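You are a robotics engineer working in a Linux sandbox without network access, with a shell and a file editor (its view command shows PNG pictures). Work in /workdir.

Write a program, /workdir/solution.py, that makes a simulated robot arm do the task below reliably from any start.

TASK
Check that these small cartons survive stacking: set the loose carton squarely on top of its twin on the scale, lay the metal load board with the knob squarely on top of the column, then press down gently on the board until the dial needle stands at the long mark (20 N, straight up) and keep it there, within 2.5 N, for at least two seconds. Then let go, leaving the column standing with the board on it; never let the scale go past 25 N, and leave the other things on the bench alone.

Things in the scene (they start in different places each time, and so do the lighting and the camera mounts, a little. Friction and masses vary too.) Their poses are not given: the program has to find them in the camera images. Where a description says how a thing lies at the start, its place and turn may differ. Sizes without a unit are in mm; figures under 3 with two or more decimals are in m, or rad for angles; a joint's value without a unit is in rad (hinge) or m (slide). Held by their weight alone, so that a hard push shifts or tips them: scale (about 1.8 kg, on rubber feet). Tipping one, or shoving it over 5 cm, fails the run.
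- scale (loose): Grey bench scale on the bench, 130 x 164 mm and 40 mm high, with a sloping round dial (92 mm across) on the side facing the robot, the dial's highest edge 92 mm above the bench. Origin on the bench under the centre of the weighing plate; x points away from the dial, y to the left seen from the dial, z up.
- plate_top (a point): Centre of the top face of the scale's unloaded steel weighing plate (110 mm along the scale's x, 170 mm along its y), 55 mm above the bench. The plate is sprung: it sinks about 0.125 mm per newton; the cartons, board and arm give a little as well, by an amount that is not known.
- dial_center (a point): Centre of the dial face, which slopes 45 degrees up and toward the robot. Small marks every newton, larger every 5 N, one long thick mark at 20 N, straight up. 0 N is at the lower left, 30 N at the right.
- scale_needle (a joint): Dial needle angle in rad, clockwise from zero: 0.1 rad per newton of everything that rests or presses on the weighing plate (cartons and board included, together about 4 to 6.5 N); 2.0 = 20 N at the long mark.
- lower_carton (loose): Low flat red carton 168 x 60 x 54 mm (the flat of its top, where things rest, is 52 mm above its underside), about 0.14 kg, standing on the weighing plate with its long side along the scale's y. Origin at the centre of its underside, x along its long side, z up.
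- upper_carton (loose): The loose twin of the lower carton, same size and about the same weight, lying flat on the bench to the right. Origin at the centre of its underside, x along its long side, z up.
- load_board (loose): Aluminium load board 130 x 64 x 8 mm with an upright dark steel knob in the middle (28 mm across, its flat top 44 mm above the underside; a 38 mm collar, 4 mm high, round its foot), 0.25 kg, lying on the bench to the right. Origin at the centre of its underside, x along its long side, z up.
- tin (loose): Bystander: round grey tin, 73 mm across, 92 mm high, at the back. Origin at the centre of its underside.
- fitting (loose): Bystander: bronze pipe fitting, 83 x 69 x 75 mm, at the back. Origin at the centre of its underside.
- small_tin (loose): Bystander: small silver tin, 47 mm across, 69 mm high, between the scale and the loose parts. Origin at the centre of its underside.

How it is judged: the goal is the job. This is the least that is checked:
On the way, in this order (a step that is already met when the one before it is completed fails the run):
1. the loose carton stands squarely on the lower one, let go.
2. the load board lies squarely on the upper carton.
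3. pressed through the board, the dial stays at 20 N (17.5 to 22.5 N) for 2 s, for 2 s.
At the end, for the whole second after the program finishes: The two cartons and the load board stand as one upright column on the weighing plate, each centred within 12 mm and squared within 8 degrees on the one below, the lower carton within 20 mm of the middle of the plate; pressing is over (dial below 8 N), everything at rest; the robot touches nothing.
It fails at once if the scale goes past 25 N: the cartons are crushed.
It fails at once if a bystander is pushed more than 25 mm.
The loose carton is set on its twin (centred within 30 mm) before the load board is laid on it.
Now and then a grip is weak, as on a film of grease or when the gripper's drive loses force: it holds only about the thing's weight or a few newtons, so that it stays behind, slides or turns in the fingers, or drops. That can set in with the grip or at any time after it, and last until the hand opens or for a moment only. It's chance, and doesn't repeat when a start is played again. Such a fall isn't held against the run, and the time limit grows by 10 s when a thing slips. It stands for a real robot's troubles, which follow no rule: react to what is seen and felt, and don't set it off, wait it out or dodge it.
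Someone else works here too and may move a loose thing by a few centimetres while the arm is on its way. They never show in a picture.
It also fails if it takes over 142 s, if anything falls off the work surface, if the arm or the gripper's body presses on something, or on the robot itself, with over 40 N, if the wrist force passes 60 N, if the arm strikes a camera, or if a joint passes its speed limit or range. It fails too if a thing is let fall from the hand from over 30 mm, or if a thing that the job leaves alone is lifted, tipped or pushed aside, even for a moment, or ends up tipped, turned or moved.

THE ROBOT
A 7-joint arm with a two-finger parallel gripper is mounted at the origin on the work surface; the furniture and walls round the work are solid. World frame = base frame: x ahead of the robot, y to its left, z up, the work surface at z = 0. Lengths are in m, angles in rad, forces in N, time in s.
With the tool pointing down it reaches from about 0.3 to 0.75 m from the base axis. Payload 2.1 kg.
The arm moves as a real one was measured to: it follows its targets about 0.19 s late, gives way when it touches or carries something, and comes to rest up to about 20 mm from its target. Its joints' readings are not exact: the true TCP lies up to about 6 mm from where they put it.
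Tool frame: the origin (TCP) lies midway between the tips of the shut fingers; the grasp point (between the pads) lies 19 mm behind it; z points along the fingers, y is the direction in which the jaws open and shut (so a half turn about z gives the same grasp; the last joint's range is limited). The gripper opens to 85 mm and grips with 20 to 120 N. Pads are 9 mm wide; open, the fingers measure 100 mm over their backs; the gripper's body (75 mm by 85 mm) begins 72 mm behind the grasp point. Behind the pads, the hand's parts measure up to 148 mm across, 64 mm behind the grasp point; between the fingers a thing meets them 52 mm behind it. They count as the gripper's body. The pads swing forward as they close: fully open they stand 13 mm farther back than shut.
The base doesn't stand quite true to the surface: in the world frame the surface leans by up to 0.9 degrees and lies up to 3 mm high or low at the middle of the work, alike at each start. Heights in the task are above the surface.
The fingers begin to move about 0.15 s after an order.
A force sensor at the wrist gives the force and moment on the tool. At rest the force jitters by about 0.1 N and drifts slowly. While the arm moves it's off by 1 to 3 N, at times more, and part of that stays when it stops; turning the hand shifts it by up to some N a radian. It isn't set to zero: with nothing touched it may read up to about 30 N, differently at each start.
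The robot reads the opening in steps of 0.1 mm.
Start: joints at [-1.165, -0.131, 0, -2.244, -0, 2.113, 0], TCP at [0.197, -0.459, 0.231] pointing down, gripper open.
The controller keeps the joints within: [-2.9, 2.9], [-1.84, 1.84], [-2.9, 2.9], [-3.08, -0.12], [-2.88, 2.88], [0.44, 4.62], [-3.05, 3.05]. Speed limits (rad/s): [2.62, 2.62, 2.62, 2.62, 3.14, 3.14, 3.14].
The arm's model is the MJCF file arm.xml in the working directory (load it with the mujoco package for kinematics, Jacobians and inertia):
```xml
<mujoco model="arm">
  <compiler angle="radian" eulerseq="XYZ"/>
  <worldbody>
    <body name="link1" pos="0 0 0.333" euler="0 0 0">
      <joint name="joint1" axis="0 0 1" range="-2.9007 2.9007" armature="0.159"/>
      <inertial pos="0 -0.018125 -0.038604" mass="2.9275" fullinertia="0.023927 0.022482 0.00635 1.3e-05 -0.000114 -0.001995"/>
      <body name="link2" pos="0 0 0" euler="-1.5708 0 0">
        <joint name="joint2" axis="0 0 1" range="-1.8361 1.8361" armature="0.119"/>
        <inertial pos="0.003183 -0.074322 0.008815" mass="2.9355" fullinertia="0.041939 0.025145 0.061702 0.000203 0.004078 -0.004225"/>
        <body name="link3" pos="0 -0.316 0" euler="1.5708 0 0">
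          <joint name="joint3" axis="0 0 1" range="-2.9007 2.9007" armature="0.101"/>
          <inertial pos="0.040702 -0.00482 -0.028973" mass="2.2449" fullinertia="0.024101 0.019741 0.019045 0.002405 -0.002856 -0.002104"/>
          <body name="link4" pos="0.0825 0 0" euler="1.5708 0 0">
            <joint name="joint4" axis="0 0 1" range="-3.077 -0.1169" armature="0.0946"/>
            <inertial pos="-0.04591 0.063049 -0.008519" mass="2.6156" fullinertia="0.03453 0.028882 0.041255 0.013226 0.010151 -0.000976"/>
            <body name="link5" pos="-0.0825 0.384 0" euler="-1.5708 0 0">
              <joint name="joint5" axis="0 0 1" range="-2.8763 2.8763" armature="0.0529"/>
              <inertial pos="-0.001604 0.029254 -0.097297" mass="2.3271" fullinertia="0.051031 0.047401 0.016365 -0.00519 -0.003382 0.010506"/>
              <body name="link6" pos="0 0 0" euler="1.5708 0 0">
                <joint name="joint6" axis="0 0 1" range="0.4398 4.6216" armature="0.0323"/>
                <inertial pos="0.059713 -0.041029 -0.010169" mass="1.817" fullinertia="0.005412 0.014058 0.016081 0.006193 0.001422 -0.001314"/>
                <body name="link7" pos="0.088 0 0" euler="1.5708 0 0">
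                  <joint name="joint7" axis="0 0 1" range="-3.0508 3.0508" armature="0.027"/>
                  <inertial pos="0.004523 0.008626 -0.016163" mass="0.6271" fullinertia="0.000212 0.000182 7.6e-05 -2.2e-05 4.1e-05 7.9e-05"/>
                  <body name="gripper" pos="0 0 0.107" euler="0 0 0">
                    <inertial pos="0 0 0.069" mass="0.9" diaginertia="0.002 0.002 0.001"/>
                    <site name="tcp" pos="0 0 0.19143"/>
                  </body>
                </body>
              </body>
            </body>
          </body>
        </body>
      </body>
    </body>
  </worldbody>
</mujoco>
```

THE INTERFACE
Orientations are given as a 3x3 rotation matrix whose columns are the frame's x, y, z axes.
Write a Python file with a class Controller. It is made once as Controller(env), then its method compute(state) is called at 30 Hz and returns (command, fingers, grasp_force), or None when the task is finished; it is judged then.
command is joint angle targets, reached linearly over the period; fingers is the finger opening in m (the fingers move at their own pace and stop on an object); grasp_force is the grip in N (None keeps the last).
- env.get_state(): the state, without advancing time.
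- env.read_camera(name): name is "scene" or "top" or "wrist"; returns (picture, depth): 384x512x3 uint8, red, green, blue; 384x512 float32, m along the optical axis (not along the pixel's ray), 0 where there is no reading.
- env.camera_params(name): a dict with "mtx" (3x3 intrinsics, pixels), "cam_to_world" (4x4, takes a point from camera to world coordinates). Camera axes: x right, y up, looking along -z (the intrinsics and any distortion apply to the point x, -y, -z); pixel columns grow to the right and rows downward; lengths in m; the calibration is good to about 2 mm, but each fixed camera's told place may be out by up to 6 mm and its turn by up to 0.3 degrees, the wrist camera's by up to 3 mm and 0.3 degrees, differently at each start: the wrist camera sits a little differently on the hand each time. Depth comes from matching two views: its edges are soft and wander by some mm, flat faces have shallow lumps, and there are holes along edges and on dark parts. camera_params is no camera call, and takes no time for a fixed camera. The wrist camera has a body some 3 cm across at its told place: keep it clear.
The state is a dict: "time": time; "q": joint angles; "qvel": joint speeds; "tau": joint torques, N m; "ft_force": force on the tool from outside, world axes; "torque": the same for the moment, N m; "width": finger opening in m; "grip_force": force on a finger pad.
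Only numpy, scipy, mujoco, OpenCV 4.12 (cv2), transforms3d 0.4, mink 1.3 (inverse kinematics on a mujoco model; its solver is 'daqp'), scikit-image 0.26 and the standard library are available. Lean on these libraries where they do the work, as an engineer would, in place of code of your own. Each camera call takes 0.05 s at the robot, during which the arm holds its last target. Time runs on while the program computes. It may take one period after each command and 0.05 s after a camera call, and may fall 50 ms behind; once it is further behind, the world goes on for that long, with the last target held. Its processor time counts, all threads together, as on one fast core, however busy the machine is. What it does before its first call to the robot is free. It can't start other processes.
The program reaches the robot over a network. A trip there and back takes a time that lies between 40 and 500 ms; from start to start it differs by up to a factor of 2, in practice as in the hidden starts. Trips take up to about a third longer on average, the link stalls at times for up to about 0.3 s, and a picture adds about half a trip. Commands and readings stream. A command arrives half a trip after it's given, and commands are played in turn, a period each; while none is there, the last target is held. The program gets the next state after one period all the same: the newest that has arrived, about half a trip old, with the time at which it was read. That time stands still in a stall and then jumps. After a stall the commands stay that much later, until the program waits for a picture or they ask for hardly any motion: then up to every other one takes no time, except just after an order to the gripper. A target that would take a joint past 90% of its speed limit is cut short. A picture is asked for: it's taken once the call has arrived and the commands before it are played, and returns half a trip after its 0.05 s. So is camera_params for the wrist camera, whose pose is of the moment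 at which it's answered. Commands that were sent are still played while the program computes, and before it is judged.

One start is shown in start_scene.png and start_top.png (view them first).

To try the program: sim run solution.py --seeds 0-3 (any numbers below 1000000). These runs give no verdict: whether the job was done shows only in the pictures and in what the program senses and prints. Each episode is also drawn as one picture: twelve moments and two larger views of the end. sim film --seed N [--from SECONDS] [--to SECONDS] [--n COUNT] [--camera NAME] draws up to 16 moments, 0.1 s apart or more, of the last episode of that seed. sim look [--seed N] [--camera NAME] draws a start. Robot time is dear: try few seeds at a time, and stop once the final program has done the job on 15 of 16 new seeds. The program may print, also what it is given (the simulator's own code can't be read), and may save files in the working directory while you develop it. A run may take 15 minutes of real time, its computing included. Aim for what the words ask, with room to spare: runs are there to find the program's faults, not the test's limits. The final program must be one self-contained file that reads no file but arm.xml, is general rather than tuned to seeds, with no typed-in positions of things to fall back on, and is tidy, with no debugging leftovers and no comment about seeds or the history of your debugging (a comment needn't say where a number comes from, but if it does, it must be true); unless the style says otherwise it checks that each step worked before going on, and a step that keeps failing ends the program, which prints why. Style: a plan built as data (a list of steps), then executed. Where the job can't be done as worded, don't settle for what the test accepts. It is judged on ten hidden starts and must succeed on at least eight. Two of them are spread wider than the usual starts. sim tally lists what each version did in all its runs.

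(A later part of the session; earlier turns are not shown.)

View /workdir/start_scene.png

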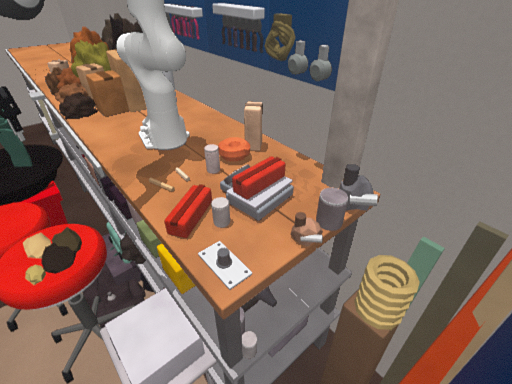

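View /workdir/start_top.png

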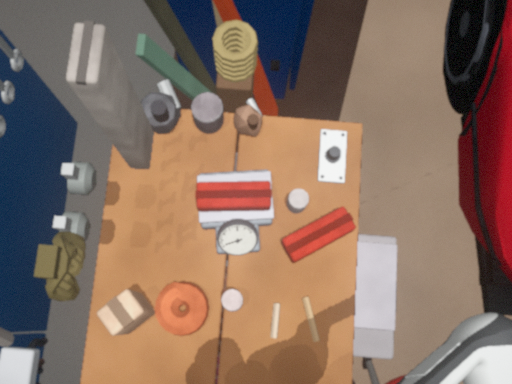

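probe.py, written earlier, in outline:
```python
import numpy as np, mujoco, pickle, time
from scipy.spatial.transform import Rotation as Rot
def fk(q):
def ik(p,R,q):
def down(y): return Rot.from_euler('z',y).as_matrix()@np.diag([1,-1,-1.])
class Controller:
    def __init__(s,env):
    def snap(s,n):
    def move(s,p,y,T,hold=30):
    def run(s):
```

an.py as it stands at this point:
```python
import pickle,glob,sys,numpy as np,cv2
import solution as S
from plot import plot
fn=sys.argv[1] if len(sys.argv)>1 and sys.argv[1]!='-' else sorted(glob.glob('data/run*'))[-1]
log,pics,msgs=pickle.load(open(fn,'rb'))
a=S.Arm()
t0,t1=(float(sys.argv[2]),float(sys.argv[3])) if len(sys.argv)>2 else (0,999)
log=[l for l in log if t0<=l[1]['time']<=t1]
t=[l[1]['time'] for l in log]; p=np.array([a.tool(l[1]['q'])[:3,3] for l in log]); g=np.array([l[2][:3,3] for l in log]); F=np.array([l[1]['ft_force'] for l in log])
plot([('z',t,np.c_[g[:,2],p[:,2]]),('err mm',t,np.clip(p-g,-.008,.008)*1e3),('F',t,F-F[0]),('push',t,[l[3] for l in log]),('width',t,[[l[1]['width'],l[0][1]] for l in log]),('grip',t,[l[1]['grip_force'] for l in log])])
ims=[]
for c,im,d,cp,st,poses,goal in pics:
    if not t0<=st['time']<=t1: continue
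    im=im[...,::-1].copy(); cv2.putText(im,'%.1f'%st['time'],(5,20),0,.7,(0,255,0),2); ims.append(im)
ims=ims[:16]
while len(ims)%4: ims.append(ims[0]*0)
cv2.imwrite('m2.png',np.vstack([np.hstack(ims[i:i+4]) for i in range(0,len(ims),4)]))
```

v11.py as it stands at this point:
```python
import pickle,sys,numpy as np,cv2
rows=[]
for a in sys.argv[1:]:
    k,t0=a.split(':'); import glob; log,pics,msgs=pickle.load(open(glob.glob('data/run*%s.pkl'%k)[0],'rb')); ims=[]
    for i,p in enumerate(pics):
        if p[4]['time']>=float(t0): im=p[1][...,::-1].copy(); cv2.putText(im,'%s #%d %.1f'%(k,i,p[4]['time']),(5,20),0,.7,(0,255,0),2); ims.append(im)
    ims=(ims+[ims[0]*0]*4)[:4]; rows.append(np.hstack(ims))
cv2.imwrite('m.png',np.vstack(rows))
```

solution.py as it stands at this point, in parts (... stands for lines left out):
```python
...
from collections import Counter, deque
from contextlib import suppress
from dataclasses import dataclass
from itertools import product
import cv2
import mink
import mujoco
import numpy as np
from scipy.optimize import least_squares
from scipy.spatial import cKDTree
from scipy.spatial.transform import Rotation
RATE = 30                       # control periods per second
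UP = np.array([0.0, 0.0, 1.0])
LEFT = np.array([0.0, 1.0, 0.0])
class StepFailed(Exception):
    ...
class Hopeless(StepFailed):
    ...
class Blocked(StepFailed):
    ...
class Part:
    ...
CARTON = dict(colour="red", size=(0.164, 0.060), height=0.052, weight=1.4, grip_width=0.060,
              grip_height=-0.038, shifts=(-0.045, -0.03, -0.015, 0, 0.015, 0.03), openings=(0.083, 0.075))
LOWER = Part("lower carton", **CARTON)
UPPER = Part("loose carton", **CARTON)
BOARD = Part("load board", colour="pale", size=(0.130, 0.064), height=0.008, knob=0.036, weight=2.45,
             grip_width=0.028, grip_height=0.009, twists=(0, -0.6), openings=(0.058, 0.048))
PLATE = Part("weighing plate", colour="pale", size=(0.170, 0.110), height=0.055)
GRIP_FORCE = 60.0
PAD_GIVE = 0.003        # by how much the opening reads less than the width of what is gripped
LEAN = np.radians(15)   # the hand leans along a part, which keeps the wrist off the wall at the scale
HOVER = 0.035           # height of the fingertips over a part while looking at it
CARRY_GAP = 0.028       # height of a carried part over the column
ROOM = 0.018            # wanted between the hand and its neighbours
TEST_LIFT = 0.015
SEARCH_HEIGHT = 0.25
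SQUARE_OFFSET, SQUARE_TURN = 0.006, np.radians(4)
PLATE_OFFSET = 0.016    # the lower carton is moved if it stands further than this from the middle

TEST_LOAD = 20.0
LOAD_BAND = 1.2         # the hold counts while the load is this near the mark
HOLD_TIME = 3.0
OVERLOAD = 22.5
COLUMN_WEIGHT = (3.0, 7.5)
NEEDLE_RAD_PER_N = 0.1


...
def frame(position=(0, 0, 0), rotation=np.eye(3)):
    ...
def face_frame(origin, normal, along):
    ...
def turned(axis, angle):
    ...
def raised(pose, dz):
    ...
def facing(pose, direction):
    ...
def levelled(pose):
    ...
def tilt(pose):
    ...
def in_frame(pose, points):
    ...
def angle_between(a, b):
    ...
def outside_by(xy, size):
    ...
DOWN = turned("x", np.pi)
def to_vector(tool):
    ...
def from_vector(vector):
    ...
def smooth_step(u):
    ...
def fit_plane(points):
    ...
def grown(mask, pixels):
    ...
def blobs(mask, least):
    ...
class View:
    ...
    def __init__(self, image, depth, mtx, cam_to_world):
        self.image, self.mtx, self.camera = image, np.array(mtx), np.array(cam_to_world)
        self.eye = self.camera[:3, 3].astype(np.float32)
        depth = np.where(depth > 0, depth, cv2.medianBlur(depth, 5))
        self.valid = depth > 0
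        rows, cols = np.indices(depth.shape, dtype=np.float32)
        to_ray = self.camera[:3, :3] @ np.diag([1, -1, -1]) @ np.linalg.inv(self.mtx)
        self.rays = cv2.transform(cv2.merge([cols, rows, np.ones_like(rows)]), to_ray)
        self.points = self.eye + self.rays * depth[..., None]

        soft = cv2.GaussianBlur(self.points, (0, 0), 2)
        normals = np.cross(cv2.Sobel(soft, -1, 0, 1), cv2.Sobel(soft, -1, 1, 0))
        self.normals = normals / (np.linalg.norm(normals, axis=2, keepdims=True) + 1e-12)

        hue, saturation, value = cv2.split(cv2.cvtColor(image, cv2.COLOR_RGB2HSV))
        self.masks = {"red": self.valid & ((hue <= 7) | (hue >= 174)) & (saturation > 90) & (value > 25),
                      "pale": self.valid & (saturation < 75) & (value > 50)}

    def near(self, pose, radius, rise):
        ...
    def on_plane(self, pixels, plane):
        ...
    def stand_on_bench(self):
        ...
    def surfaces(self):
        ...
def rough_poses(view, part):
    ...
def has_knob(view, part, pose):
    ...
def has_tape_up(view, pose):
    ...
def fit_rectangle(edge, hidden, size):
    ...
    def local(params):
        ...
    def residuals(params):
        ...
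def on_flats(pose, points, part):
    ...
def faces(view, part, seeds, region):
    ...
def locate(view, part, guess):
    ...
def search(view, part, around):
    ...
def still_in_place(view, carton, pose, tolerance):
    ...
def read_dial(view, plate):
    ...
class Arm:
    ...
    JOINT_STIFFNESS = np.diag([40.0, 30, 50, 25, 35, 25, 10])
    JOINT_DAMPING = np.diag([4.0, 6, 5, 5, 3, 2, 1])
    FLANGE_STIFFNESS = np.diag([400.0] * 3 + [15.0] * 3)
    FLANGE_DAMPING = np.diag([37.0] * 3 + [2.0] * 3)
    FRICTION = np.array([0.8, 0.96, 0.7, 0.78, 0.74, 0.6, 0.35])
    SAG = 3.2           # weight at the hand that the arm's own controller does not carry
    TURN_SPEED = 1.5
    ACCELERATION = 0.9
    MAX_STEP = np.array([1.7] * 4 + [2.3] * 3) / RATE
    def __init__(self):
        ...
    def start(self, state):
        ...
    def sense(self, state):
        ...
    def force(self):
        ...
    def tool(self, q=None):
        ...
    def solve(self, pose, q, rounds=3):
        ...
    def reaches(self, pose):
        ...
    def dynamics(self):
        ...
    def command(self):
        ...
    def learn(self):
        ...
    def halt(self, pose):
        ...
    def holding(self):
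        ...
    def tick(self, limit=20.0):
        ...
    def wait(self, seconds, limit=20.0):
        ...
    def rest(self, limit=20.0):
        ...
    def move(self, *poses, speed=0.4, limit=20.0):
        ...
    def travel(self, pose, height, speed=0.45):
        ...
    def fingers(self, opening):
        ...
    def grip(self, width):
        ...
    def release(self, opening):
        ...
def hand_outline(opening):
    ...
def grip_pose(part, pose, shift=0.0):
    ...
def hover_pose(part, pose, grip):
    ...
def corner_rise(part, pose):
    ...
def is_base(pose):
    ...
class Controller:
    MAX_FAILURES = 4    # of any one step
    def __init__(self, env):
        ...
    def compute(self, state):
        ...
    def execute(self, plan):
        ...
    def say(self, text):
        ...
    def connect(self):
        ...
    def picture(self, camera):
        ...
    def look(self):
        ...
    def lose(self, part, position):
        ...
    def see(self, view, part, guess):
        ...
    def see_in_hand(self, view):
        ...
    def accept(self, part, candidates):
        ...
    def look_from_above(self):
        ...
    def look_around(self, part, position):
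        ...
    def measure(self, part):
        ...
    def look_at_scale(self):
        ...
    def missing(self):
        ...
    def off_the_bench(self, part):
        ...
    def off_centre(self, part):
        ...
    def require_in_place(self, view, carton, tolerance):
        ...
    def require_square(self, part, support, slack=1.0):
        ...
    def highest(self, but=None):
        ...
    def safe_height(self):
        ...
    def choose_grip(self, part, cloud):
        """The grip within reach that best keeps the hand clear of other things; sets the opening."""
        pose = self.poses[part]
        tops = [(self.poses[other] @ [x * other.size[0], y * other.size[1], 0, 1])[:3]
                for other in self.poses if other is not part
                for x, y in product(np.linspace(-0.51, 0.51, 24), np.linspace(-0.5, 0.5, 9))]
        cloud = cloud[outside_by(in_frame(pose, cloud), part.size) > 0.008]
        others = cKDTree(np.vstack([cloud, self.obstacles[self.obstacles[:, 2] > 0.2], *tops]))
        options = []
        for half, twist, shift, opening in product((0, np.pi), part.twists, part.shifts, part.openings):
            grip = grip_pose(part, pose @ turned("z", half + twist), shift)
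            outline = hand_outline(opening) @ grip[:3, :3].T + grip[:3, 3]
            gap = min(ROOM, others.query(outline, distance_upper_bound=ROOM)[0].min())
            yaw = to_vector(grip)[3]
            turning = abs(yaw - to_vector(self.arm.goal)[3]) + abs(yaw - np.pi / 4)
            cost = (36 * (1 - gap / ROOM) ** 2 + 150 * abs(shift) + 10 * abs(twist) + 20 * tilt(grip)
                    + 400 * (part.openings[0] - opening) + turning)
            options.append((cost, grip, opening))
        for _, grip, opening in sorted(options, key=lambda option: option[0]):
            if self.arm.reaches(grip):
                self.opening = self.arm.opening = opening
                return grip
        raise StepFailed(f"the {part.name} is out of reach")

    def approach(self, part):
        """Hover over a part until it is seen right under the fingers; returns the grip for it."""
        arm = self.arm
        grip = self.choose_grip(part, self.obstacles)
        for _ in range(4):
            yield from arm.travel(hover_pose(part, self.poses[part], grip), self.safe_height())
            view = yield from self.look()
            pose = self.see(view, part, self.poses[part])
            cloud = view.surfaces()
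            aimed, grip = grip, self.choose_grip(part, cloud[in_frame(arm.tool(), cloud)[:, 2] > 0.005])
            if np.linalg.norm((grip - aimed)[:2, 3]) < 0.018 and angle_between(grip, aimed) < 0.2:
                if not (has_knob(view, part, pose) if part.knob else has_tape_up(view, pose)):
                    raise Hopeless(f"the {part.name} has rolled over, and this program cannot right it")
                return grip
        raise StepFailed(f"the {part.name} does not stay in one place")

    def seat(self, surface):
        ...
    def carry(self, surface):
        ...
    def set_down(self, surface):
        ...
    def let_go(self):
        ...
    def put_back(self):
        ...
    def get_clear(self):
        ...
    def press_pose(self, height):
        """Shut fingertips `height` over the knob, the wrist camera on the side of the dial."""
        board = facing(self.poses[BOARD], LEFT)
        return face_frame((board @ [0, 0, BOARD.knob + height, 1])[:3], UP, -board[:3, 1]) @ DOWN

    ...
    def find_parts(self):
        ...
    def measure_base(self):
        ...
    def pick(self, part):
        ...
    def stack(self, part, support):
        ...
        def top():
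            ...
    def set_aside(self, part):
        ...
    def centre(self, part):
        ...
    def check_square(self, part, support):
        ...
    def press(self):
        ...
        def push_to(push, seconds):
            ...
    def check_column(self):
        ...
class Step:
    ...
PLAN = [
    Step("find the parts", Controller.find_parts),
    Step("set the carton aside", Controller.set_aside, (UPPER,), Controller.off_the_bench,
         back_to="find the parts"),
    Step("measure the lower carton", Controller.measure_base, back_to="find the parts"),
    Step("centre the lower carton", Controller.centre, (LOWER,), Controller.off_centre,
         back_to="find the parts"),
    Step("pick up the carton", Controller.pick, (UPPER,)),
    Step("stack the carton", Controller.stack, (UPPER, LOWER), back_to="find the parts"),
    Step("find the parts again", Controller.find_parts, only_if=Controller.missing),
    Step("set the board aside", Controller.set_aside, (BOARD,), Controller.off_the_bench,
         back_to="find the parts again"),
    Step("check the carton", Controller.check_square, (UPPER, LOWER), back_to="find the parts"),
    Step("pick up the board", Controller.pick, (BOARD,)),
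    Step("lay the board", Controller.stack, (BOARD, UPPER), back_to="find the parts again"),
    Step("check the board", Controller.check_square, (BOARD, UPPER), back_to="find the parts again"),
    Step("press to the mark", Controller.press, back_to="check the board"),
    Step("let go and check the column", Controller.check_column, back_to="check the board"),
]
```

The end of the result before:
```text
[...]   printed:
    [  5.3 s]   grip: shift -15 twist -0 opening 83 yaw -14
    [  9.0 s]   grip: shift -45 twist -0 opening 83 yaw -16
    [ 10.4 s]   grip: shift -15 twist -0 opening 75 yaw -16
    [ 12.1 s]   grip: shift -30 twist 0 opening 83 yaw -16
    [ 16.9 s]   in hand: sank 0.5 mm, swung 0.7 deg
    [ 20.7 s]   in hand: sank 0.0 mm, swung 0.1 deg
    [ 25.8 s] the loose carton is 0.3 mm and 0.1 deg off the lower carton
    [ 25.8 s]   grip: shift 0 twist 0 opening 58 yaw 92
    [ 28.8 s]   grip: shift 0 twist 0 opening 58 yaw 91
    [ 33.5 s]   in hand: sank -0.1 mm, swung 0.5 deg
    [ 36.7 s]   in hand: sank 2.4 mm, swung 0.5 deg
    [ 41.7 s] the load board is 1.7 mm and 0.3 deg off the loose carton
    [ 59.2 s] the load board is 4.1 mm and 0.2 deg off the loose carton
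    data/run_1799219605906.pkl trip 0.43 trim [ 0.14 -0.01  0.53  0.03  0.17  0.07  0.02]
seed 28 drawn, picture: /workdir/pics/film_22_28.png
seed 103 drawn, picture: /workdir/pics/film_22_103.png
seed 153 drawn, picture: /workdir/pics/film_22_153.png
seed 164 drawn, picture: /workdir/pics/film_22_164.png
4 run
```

```bash
cd /workdir; python - <<'EOF'
s=open('solution.py').read()
def rep(a,b,n=1):
    global s
    assert s.count(a)==n,(s.count(a),a); s=s.replace(a,b)
rep('''        cloud = cloud[outside_by(in_frame(pose, cloud), part.size) > 0.008]
''','')
rep('''        grip = self.choose_grip(part, self.obstacles)
        for _ in range(4):''','''
        def beside(cloud):
            return cloud[outside_by(in_frame(self.poses[part], cloud), part.size) > 0.008]

        grip, neighbours = self.choose_grip(part, beside(self.obstacles)), np.empty((0, 3))
        for _ in range(5):''')
rep('''            aimed, grip = grip, self.choose_grip(part, cloud[in_frame(arm.tool(), cloud)[:, 2] > 0.005])
''','''            beyond_hand = cloud[in_frame(arm.tool(), cloud)[:, 2] > 0.005]
            neighbours = beside(np.vstack([neighbours, beyond_hand]))
            aimed, grip = grip, self.choose_grip(part, neighbours)
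''')
open('solution.py','w').write(s)
EOF
cat > v13.py <<'EOF'
import pickle,glob,numpy as np,cv2
rows=[]
for k in('606248','606149','606282','605906'):
    log,pics,msgs=pickle.load(open(glob.glob('data/run*%s.pkl'%k)[0],'rb'))
    ts=[t for t,m in msgs if 'done: pick' in m]; r=[]
    for t in ts:
        i=[i for i,p in enumerate(pics) if p[4]['time']<=t][-1]; r+=[pics[i-1][1][...,::-1],pics[i][1][...,::-1]]
        F=np.array([l[1]['ft_force'] for l in log if pics[i-1][4]['time']<l[1]['time']<t and l[1]['grip_force']<1]); print(k,np.abs(F-F[0]).max(0).round(1))
    rows.append(np.hstack(r))
cv2.imwrite('m.png',np.vstack(rows))
EOF
python v13.py
```

View /workdir/m.png

View /workdir/pics/film_22_153.png

```text
606248 [0.8 1.  1.5]
606248 [1.2 1.7 1. ]
606149 [1.  1.5 1.6]
606149 [1.2 1.5 1.2]
606282 [0.9 1.  1.8]
606282 [0.7 1.1 1.4]
605906 [2.  1.4 1. ]
605906 [1.  1.5 2. ]
```

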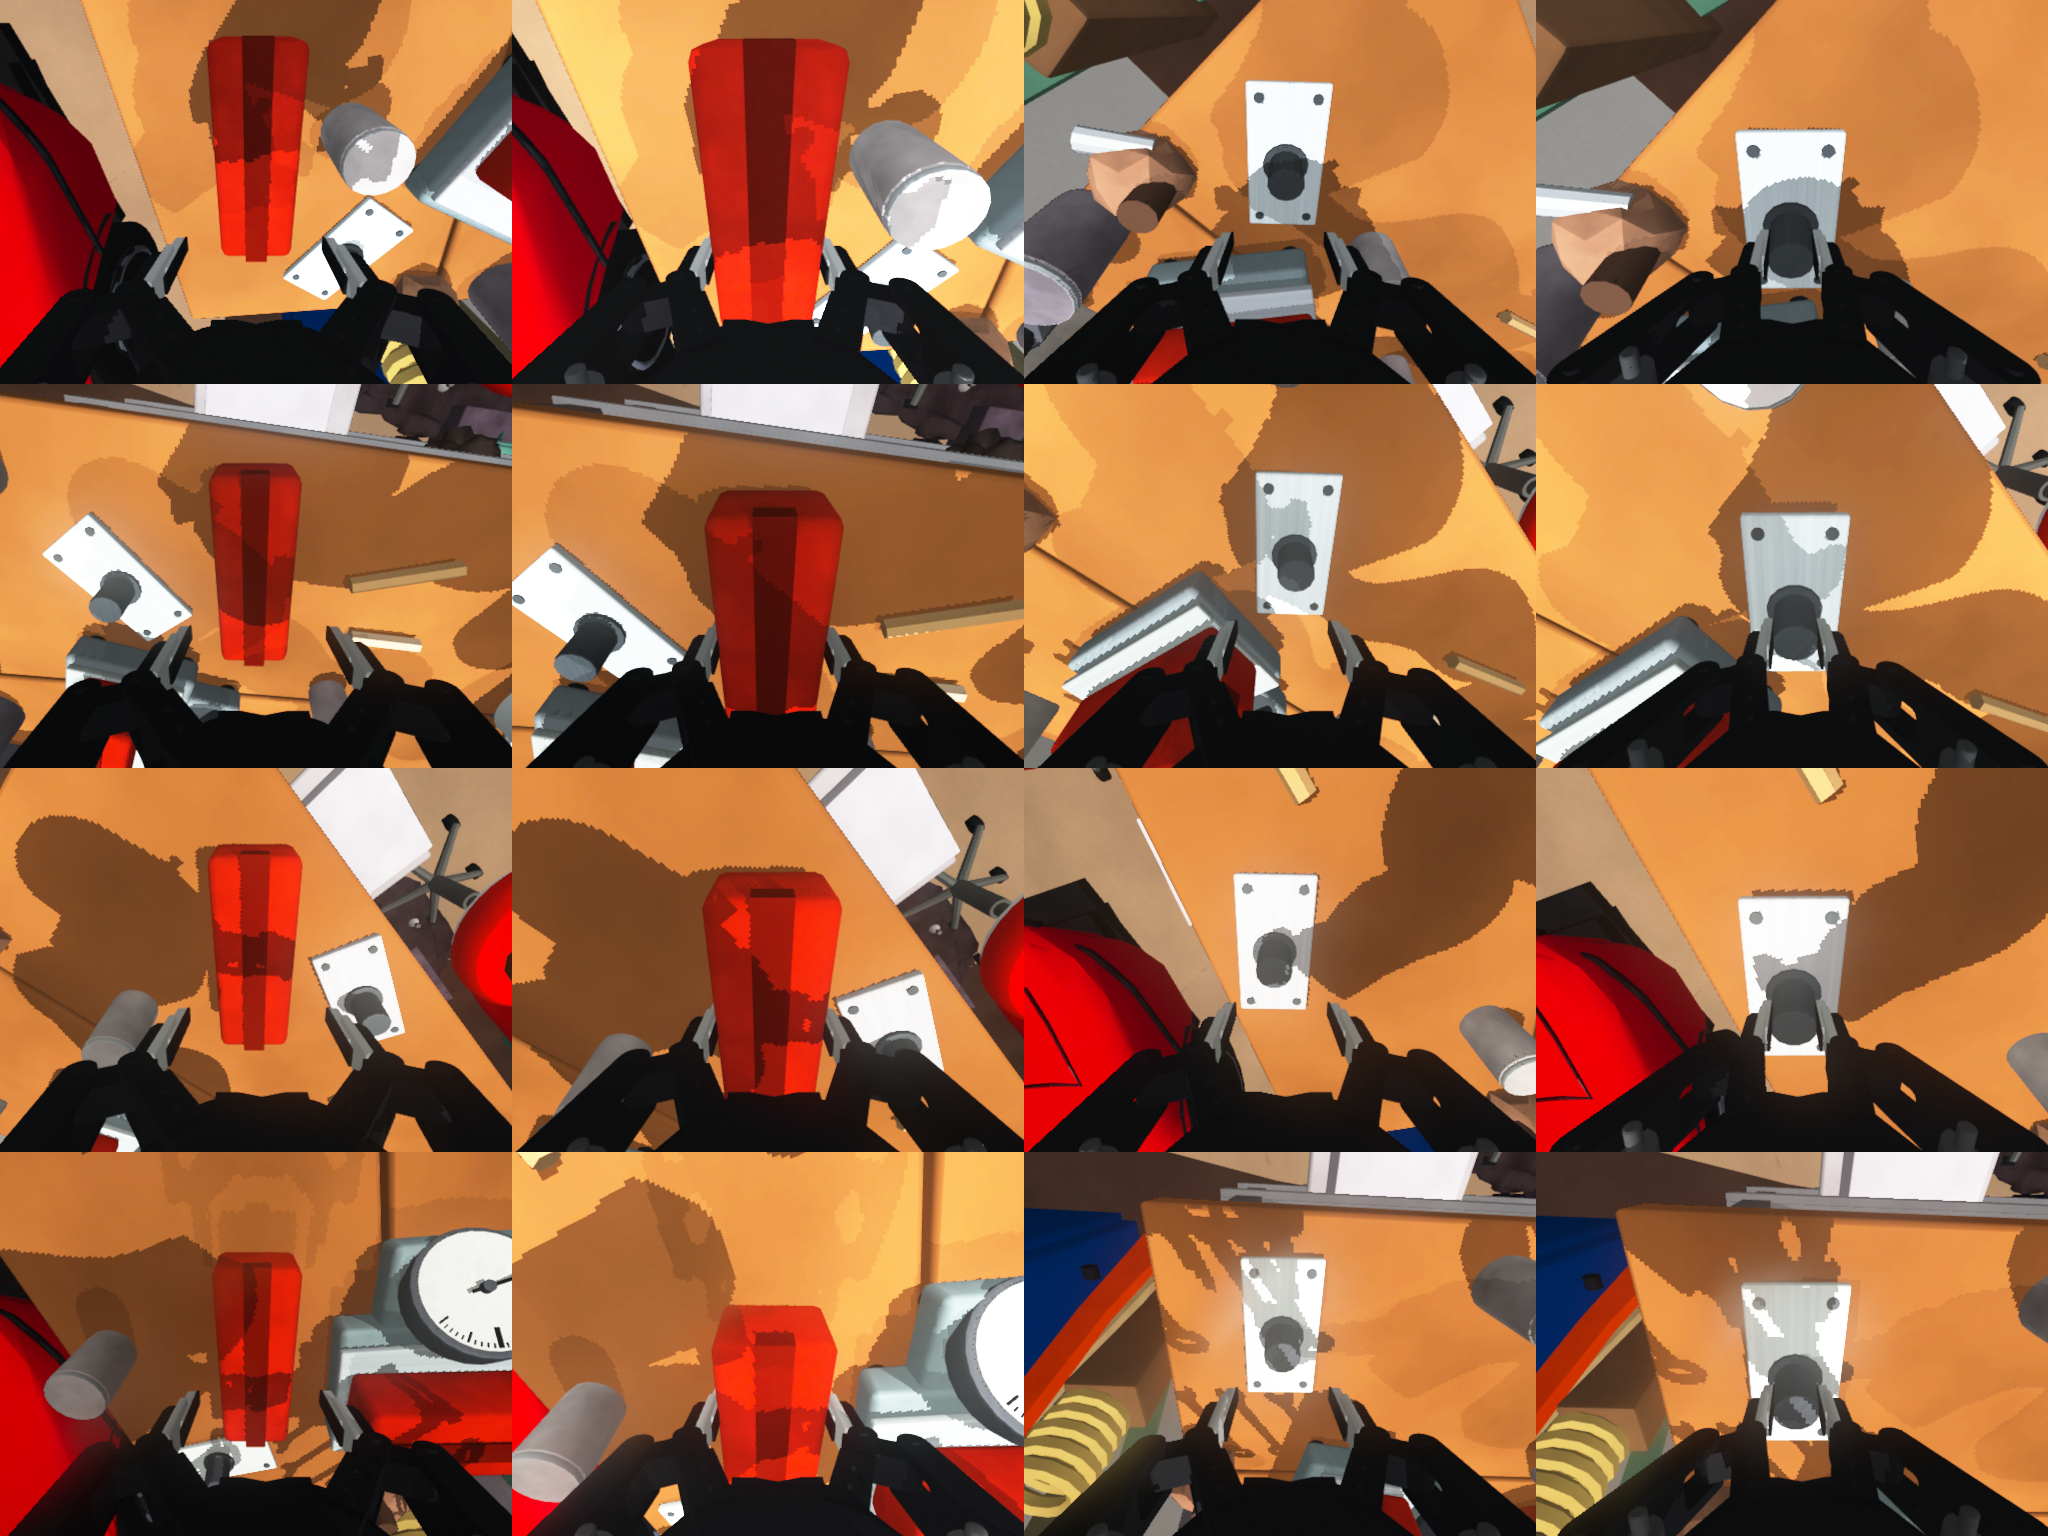

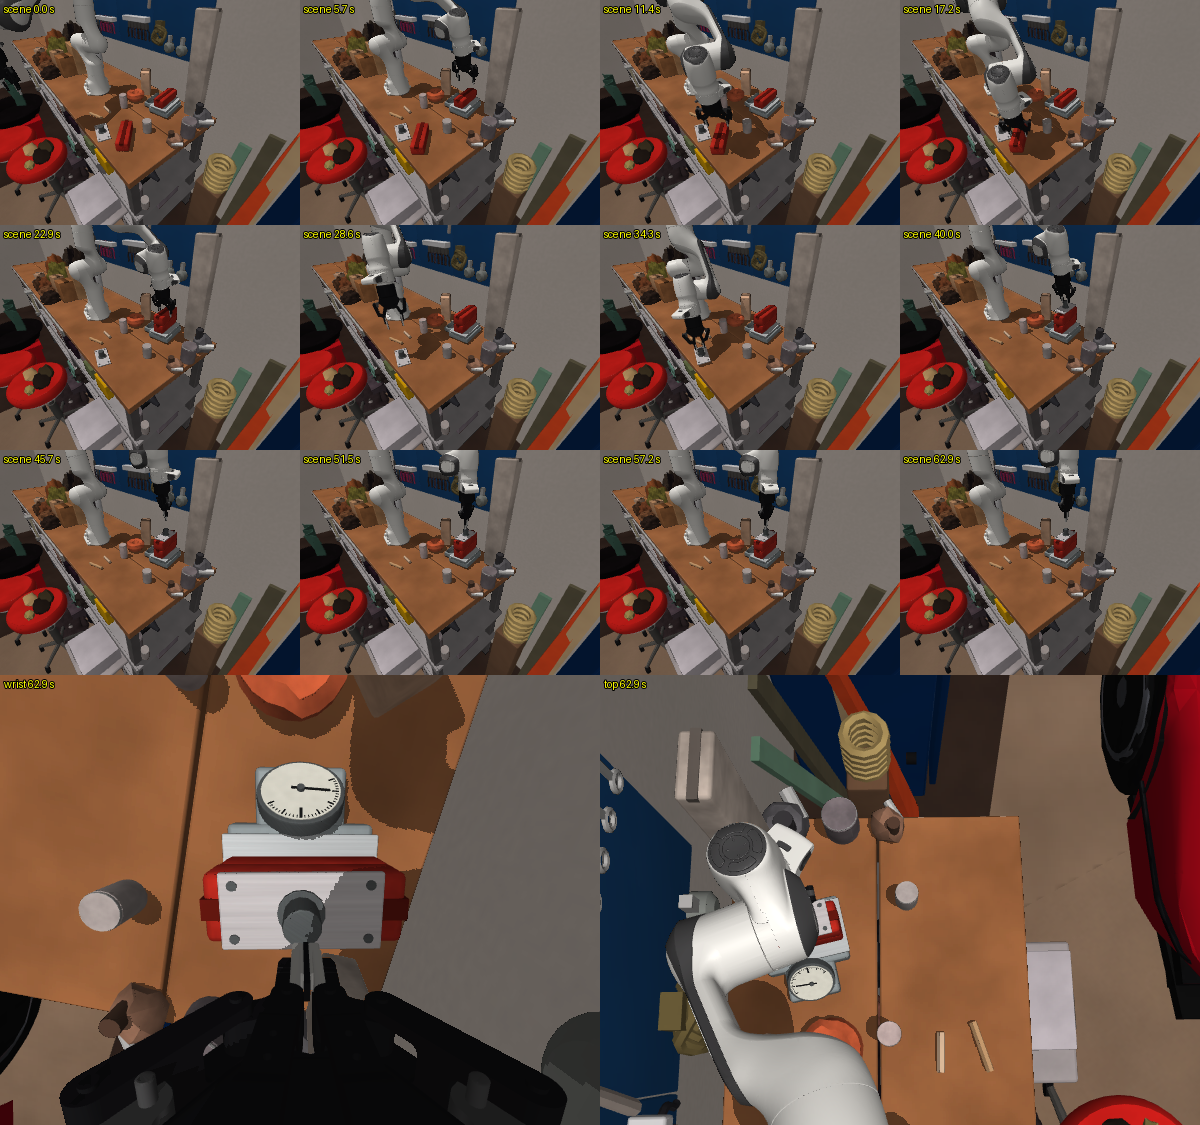

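```bash
cd /workdir; cat > v14.py <<'EOF'
import pickle,glob,numpy as np,cv2,solution as S,mujoco
from scipy.spatial import cKDTree
from probe import M,D
V=lambda p:S.View(p[1],p[2],p[3]['mtx'],p[3]['cam_to_world'])
lg,pp=pickle.load(open(glob.glob('data/probe*')[0],'rb'))
def cl(k):
    v=V(pp[k]); d=pp[k][2]; ok=(d>0)&((cv2.dilate(d,np.ones((3,3)))-cv2.erode(d,np.ones((3,3))))<.04); return v.points[ok]
env=np.vstack([cl(0),cl(1)]); env=env[(env[:,1]>.22)&(env[:,2]>.2)&(env[:,0]>0)&(env[:,0]<.8)]; T=cKDTree(env)
# the arm's own skin as seen by the fixed cameras, in link frames
skin={6:[],5:[],7:[]}
for k in (6,7,10,11,13,14):
    D.qpos[:]=pp[k][4]['q'];mujoco.mj_kinematics(M,D); P=cl(k); P=P[(P[:,1]<.21)&(P[:,1]>-.15)&(P[:,2]>.38)&(P[:,0]>.25)&(P[:,0]<.66)]
    L5=(P-D.xpos[5])@D.xmat[5].reshape(3,3); m=np.linalg.norm(L5[:,[0,2]],axis=1)<.3; m&=(L5[:,1]>.06); s=L5[m][::10]; skin[5]+=[s,s*[-1,1,1]]
    L7=(P-D.xpos[7])@D.xmat[7].reshape(3,3); skin[7].append(L7[(np.hypot(*L7[:,:2].T)<.11)&(L7[:,2]>.04)&(L7[:,2]<.12)][::5])
for fn in sorted(glob.glob('data/run*')):
    log,pics,msgs=pickle.load(open(fn,'rb')); best={5:(9,0),7:(9,0)}
    for l in log[::6]:
        D.qpos[:]=l[1]['q'];mujoco.mj_kinematics(M,D)
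        if D.site_xpos[0][1]<.03: continue
        for b in(5,7):
            d=T.query(np.vstack(skin[b])@D.xmat[b].reshape(3,3).T+D.xpos[b],distance_upper_bound=.1)[0].min(); best[b]=min(best[b],(round(d,3),round(l[1]['time'],1)))
    H=[]
    for p in pics[1:]:
        if p[0]!='wrist' or 'loose carton' not in p[5]: continue
        v=V(p); po=S.locate(v,S.UPPER,p[5]['loose carton'])
        if po is None: continue
        L=S.in_frame(po,v.points); m=(S.outside_by(L,S.UPPER.size)<-.008)&(np.abs(L[...,2])<.003)&v.valid
        h=cv2.cvtColor(p[1],cv2.COLOR_RGB2HSV)[m].astype(int); h[:,0]=(h[:,0]+90)%180-90
        if len(h)>1500: H.append([np.percentile(h[:,0],95),np.percentile(h[:,1],5),np.percentile(h[:,2],5)])
    H=np.array(H); print(fn[-10:],'lower',pics[-1][5].get('lower carton',np.eye(4))[:2,3].round(2),{k:tuple(map(float,x)) for k,x in best.items()},len(H) and (H[:,0].max(),H[:,1].min(),H[:,2].min()))
EOF
python v14.py
```

```text
124316.pkl lower [0.53 0.14] {5: (0.012, 41.1), 7: (0.068, 4.3)} (np.float64(70.0), np.float64(4.0), np.float64(55.0))
287344.pkl lower [0.56 0.11] {5: (0.042, 49.8), 7: (0.078, 38.9)} (np.float64(60.0), np.float64(7.0), np.float64(60.0))
287723.pkl lower [0.55 0.03] {5: (9.0, 0.0), 7: (9.0, 0.0)} (np.float64(5.0), np.float64(0.0), np.float64(65.0))
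287833.pkl lower [0.53 0.12] {5: (0.039, 46.3), 7: (0.08, 19.5)} (np.float64(78.0), np.float64(1.0), np.float64(50.0))
287845.pkl lower [0.53 0.12] {5: (0.033, 46.9), 7: (0.083, 5.5)} (np.float64(75.0), np.float64(1.0), np.float64(70.0))
347850.pkl lower [0.54 0.11] {5: (0.043, 56.9), 7: (0.084, 6.0)} (np.float64(87.0), np.float64(2.0), np.float64(83.0))
348293.pkl lower [0.52 0.1 ] {5: (0.054, 46.4), 7: (9.0, 0.0)} (np.float64(5.0), np.float64(211.0), np.float64(56.0))
521850.pkl lower [0.53 0.13] {5: (0.088, 5.2), 7: (0.098, 5.2)} (np.float64(4.0), np.float64(220.0), np.float64(91.0))
521854.pkl lower [0. 0.] {5: (9.0, 0.0), 7: (9.0, 0.0)} 0
521857.pkl lower [0.56 0.16] {5: (9.0, 0.0), 7: (9.0, 0.0)} (np.float64(4.0), np.float64(227.0), np.float64(57.0))
556649.pkl lower [0.56 0.11] {5: (0.04, 72.6), 7: (0.076, 61.2)} (np.float64(4.0), np.float64(188.0), np.float64(68.0))
085378.pkl lower [0.57 0.12] {5: (0.092, 5.0), 7: (0.089, 5.0)} (np.float64(5.0), np.float64(228.0), np.float64(88.0))
085415.pkl lower [0.57 0.09] {5: (9.0, 0.0), 7: (9.0, 0.0)} (np.float64(4.0), np.float64(194.0), np.float64(69.0))
085417.pkl lower [0.51 0.17] {5: (0.044, 6.0), 7: (0.036, 6.0)} (np.float64(5.0), np.float64(215.0), np.float64(94.0))
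085463.pkl lower [0.53 0.13] {5: (0.083, 55.0), 7: (0.091, 69.0)} (np.float64(4.0), np.float64(220.0), np.float64(90.0))
264556.pkl lower [0.53 0.05] {5: (9.0, 0.0), 7: (9.0, 0.0)} (np.float64(4.0), np.float64(175.0), np.float64(57.0))
336227.pkl lower [0.58 0.06] {5: (0.094, 114.5), 7: (9.0, 0.0)} (np.float64(6.0), np.float64(176.0), np.float64(80.0))
605906.pkl lower [0.55 0.06] {5: (0.094, 59.2), 7: (9.0, 0.0)} (np.float64(60.0), np.float64(1.0), np.float64(80.0))
606149.pkl lower [0.54 0.04] {5: (9.0, 0.0), 7: (9.0, 0.0)} (np.float64(4.0), np.float64(1.0), np.float64(65.0))
606248.pkl lower [0.55 0.07] {5: (0.083, 44.4), 7: (0.094, 42.6)} (np.float64(4.0), np.float64(0.0), np.float64(55.0))
606282.pkl lower [0.49 0.19] {5: (0.011, 55.0), 7: (0.041, 6.1)} (np.float64(81.0), np.float64(2.0), np.float64(73.0))
```

```bash
cd /workdir; python - <<'EOF'
s=open('solution.py').read()
def rep(a,b,n=1):
    global s
    assert s.count(a)==n,(s.count(a),a); s=s.replace(a,b)
rep('''        self.masks = {"red": self.valid & ((hue <= 7) | (hue >= 174)) & (saturation > 90) & (value > 25),
''','''        reddish = (hue <= np.where(value > 245, 10, 7)) | (hue >= 174)    # overexposed red turns orange
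        self.masks = {"red": self.valid & reddish & (saturation > 90) & (value > 25),
''')
rep('''        return face_frame((board @ [0, 0, BOARD.knob + height, 1])[:3], UP, -board[:3, 1]) @ DOWN
''','''        tip = (board @ [0, 0, BOARD.knob + height, 1])[:3] + TIP_EDGE * LEFT
        return face_frame(tip, turned("x", PRESS_LEAN)[:3, 2], -board[:3, 1]) @ DOWN
''')
rep('''TEST_LOAD = 20.0
''','''PRESS_LEAN = np.radians(10)     # to the right, which keeps the forearm off the wall
TIP_EDGE = 0.004                # leaning, the fingertips touch about this far right of the TCP
TEST_LOAD = 20.0
''')
open('solution.py','w').write(s)
EOF
python mkdbg.py; sim run dbg.py --seeds 153,1 2>&1 | grep -v "done: \|grip:"; sed -i "s/for fn in sorted(glob.glob('data\/run\*')):/for fn in sorted(glob.glob('data\/run*'))[-2:]:/" v14.py; python v14.py; python an.py - 40 70
```

View /workdir/m.png

View /workdir/m2.png

```text
seed 153: ran (63.65 s)
  peaks (forces smoothed over 0.04 s; joint_speed as a share of its limit): {'wrist_N': 14.45, 'joint_speed': 0.5}; upsets: ['upper_carton was moved 26 mm at 3.4 s']
  printed:
    [ 16.5 s]   in hand: sank 0.2 mm, swung 0.1 deg
    [ 20.4 s]   in hand: sank 0.0 mm, swung 0.3 deg
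    [ 25.4 s] the loose carton is 1.2 mm and 0.3 deg off the lower carton
    [ 34.6 s]   in hand: sank 0.1 mm, swung 0.5 deg
    [ 39.1 s]   in hand: sank -0.0 mm, swung 0.3 deg
    [ 44.3 s] the load board is 1.7 mm and 0.3 deg off the loose carton
    [ 52.4 s] load 14.4 N by the dial
    [ 55.0 s] load 19.6 N by the dial
    [ 56.2 s] load 19.5 N by the dial
    [ 57.5 s] load 19.8 N by the dial
    [ 58.7 s] load 19.7 N by the dial
    [ 61.9 s] the load board is 2.5 mm and 0.1 deg off the loose carton
    data/run_1799219774479.pkl trip 0.44 trim [ 0.2   0.06  0.69 -0.03  0.06  0.07  0.03]
seed 1: ran (61.37 s, 0.06 s of it while the program computed)
  peaks (forces smoothed over 0.04 s; joint_speed as a share of its limit): {'wrist_N': 14.68, 'joint_speed': 0.5}
  printed:
    [ 11.9 s]   in hand: sank 15.9 mm, swung 0.1 deg
    [ 11.9 s] failed: pick up the carton: the loose carton slides in the fingers
    [ 22.2 s]   in hand: sank 0.5 mm, swung 0.3 deg
    [ 25.1 s]   in hand: sank -0.0 mm, swung 0.0 deg
    [ 29.6 s] the loose carton is 0.8 mm and 0.2 deg off the lower carton
    [ 36.4 s]   in hand: sank 0.1 mm, swung 0.3 deg
    [ 39.4 s]   in hand: sank -0.1 mm, swung 0.2 deg
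    [ 43.8 s] the load board is 0.8 mm and 0.2 deg off the loose carton
    [ 51.6 s] load 13.9 N by the dial
    [ 54.0 s] load 19.5 N by the dial
    [ 55.0 s] load 19.5 N by the dial
    [ 55.9 s] load 19.6 N by the dial
    [ 56.9 s] load 19.6 N by the dial
    [ 59.8 s] the load board is 1.5 mm and 0.3 deg off the loose carton
    data/run_1799219774883.pkl trip 0.28 trim [ 0.18  0.01 -0.08  0.    0.06  0.06  0.03]
seed 1 drawn, picture: /workdir/pics/film_24_1.png
seed 153 drawn, picture: /workdir/pics/film_24_153.png
2 run
774479.pkl lower [0.49 0.19] {5: (0.024, 53.2), 7: (0.041, 6.0)} (np.float64(4.0), np.float64(181.0), np.float64(77.0))
774883.pkl lower [0.53 0.14] {5: (0.058, 45.6), 7: (0.068, 4.9)} (np.float64(45.0), np.float64(6.0), np.float64(71.0))
```

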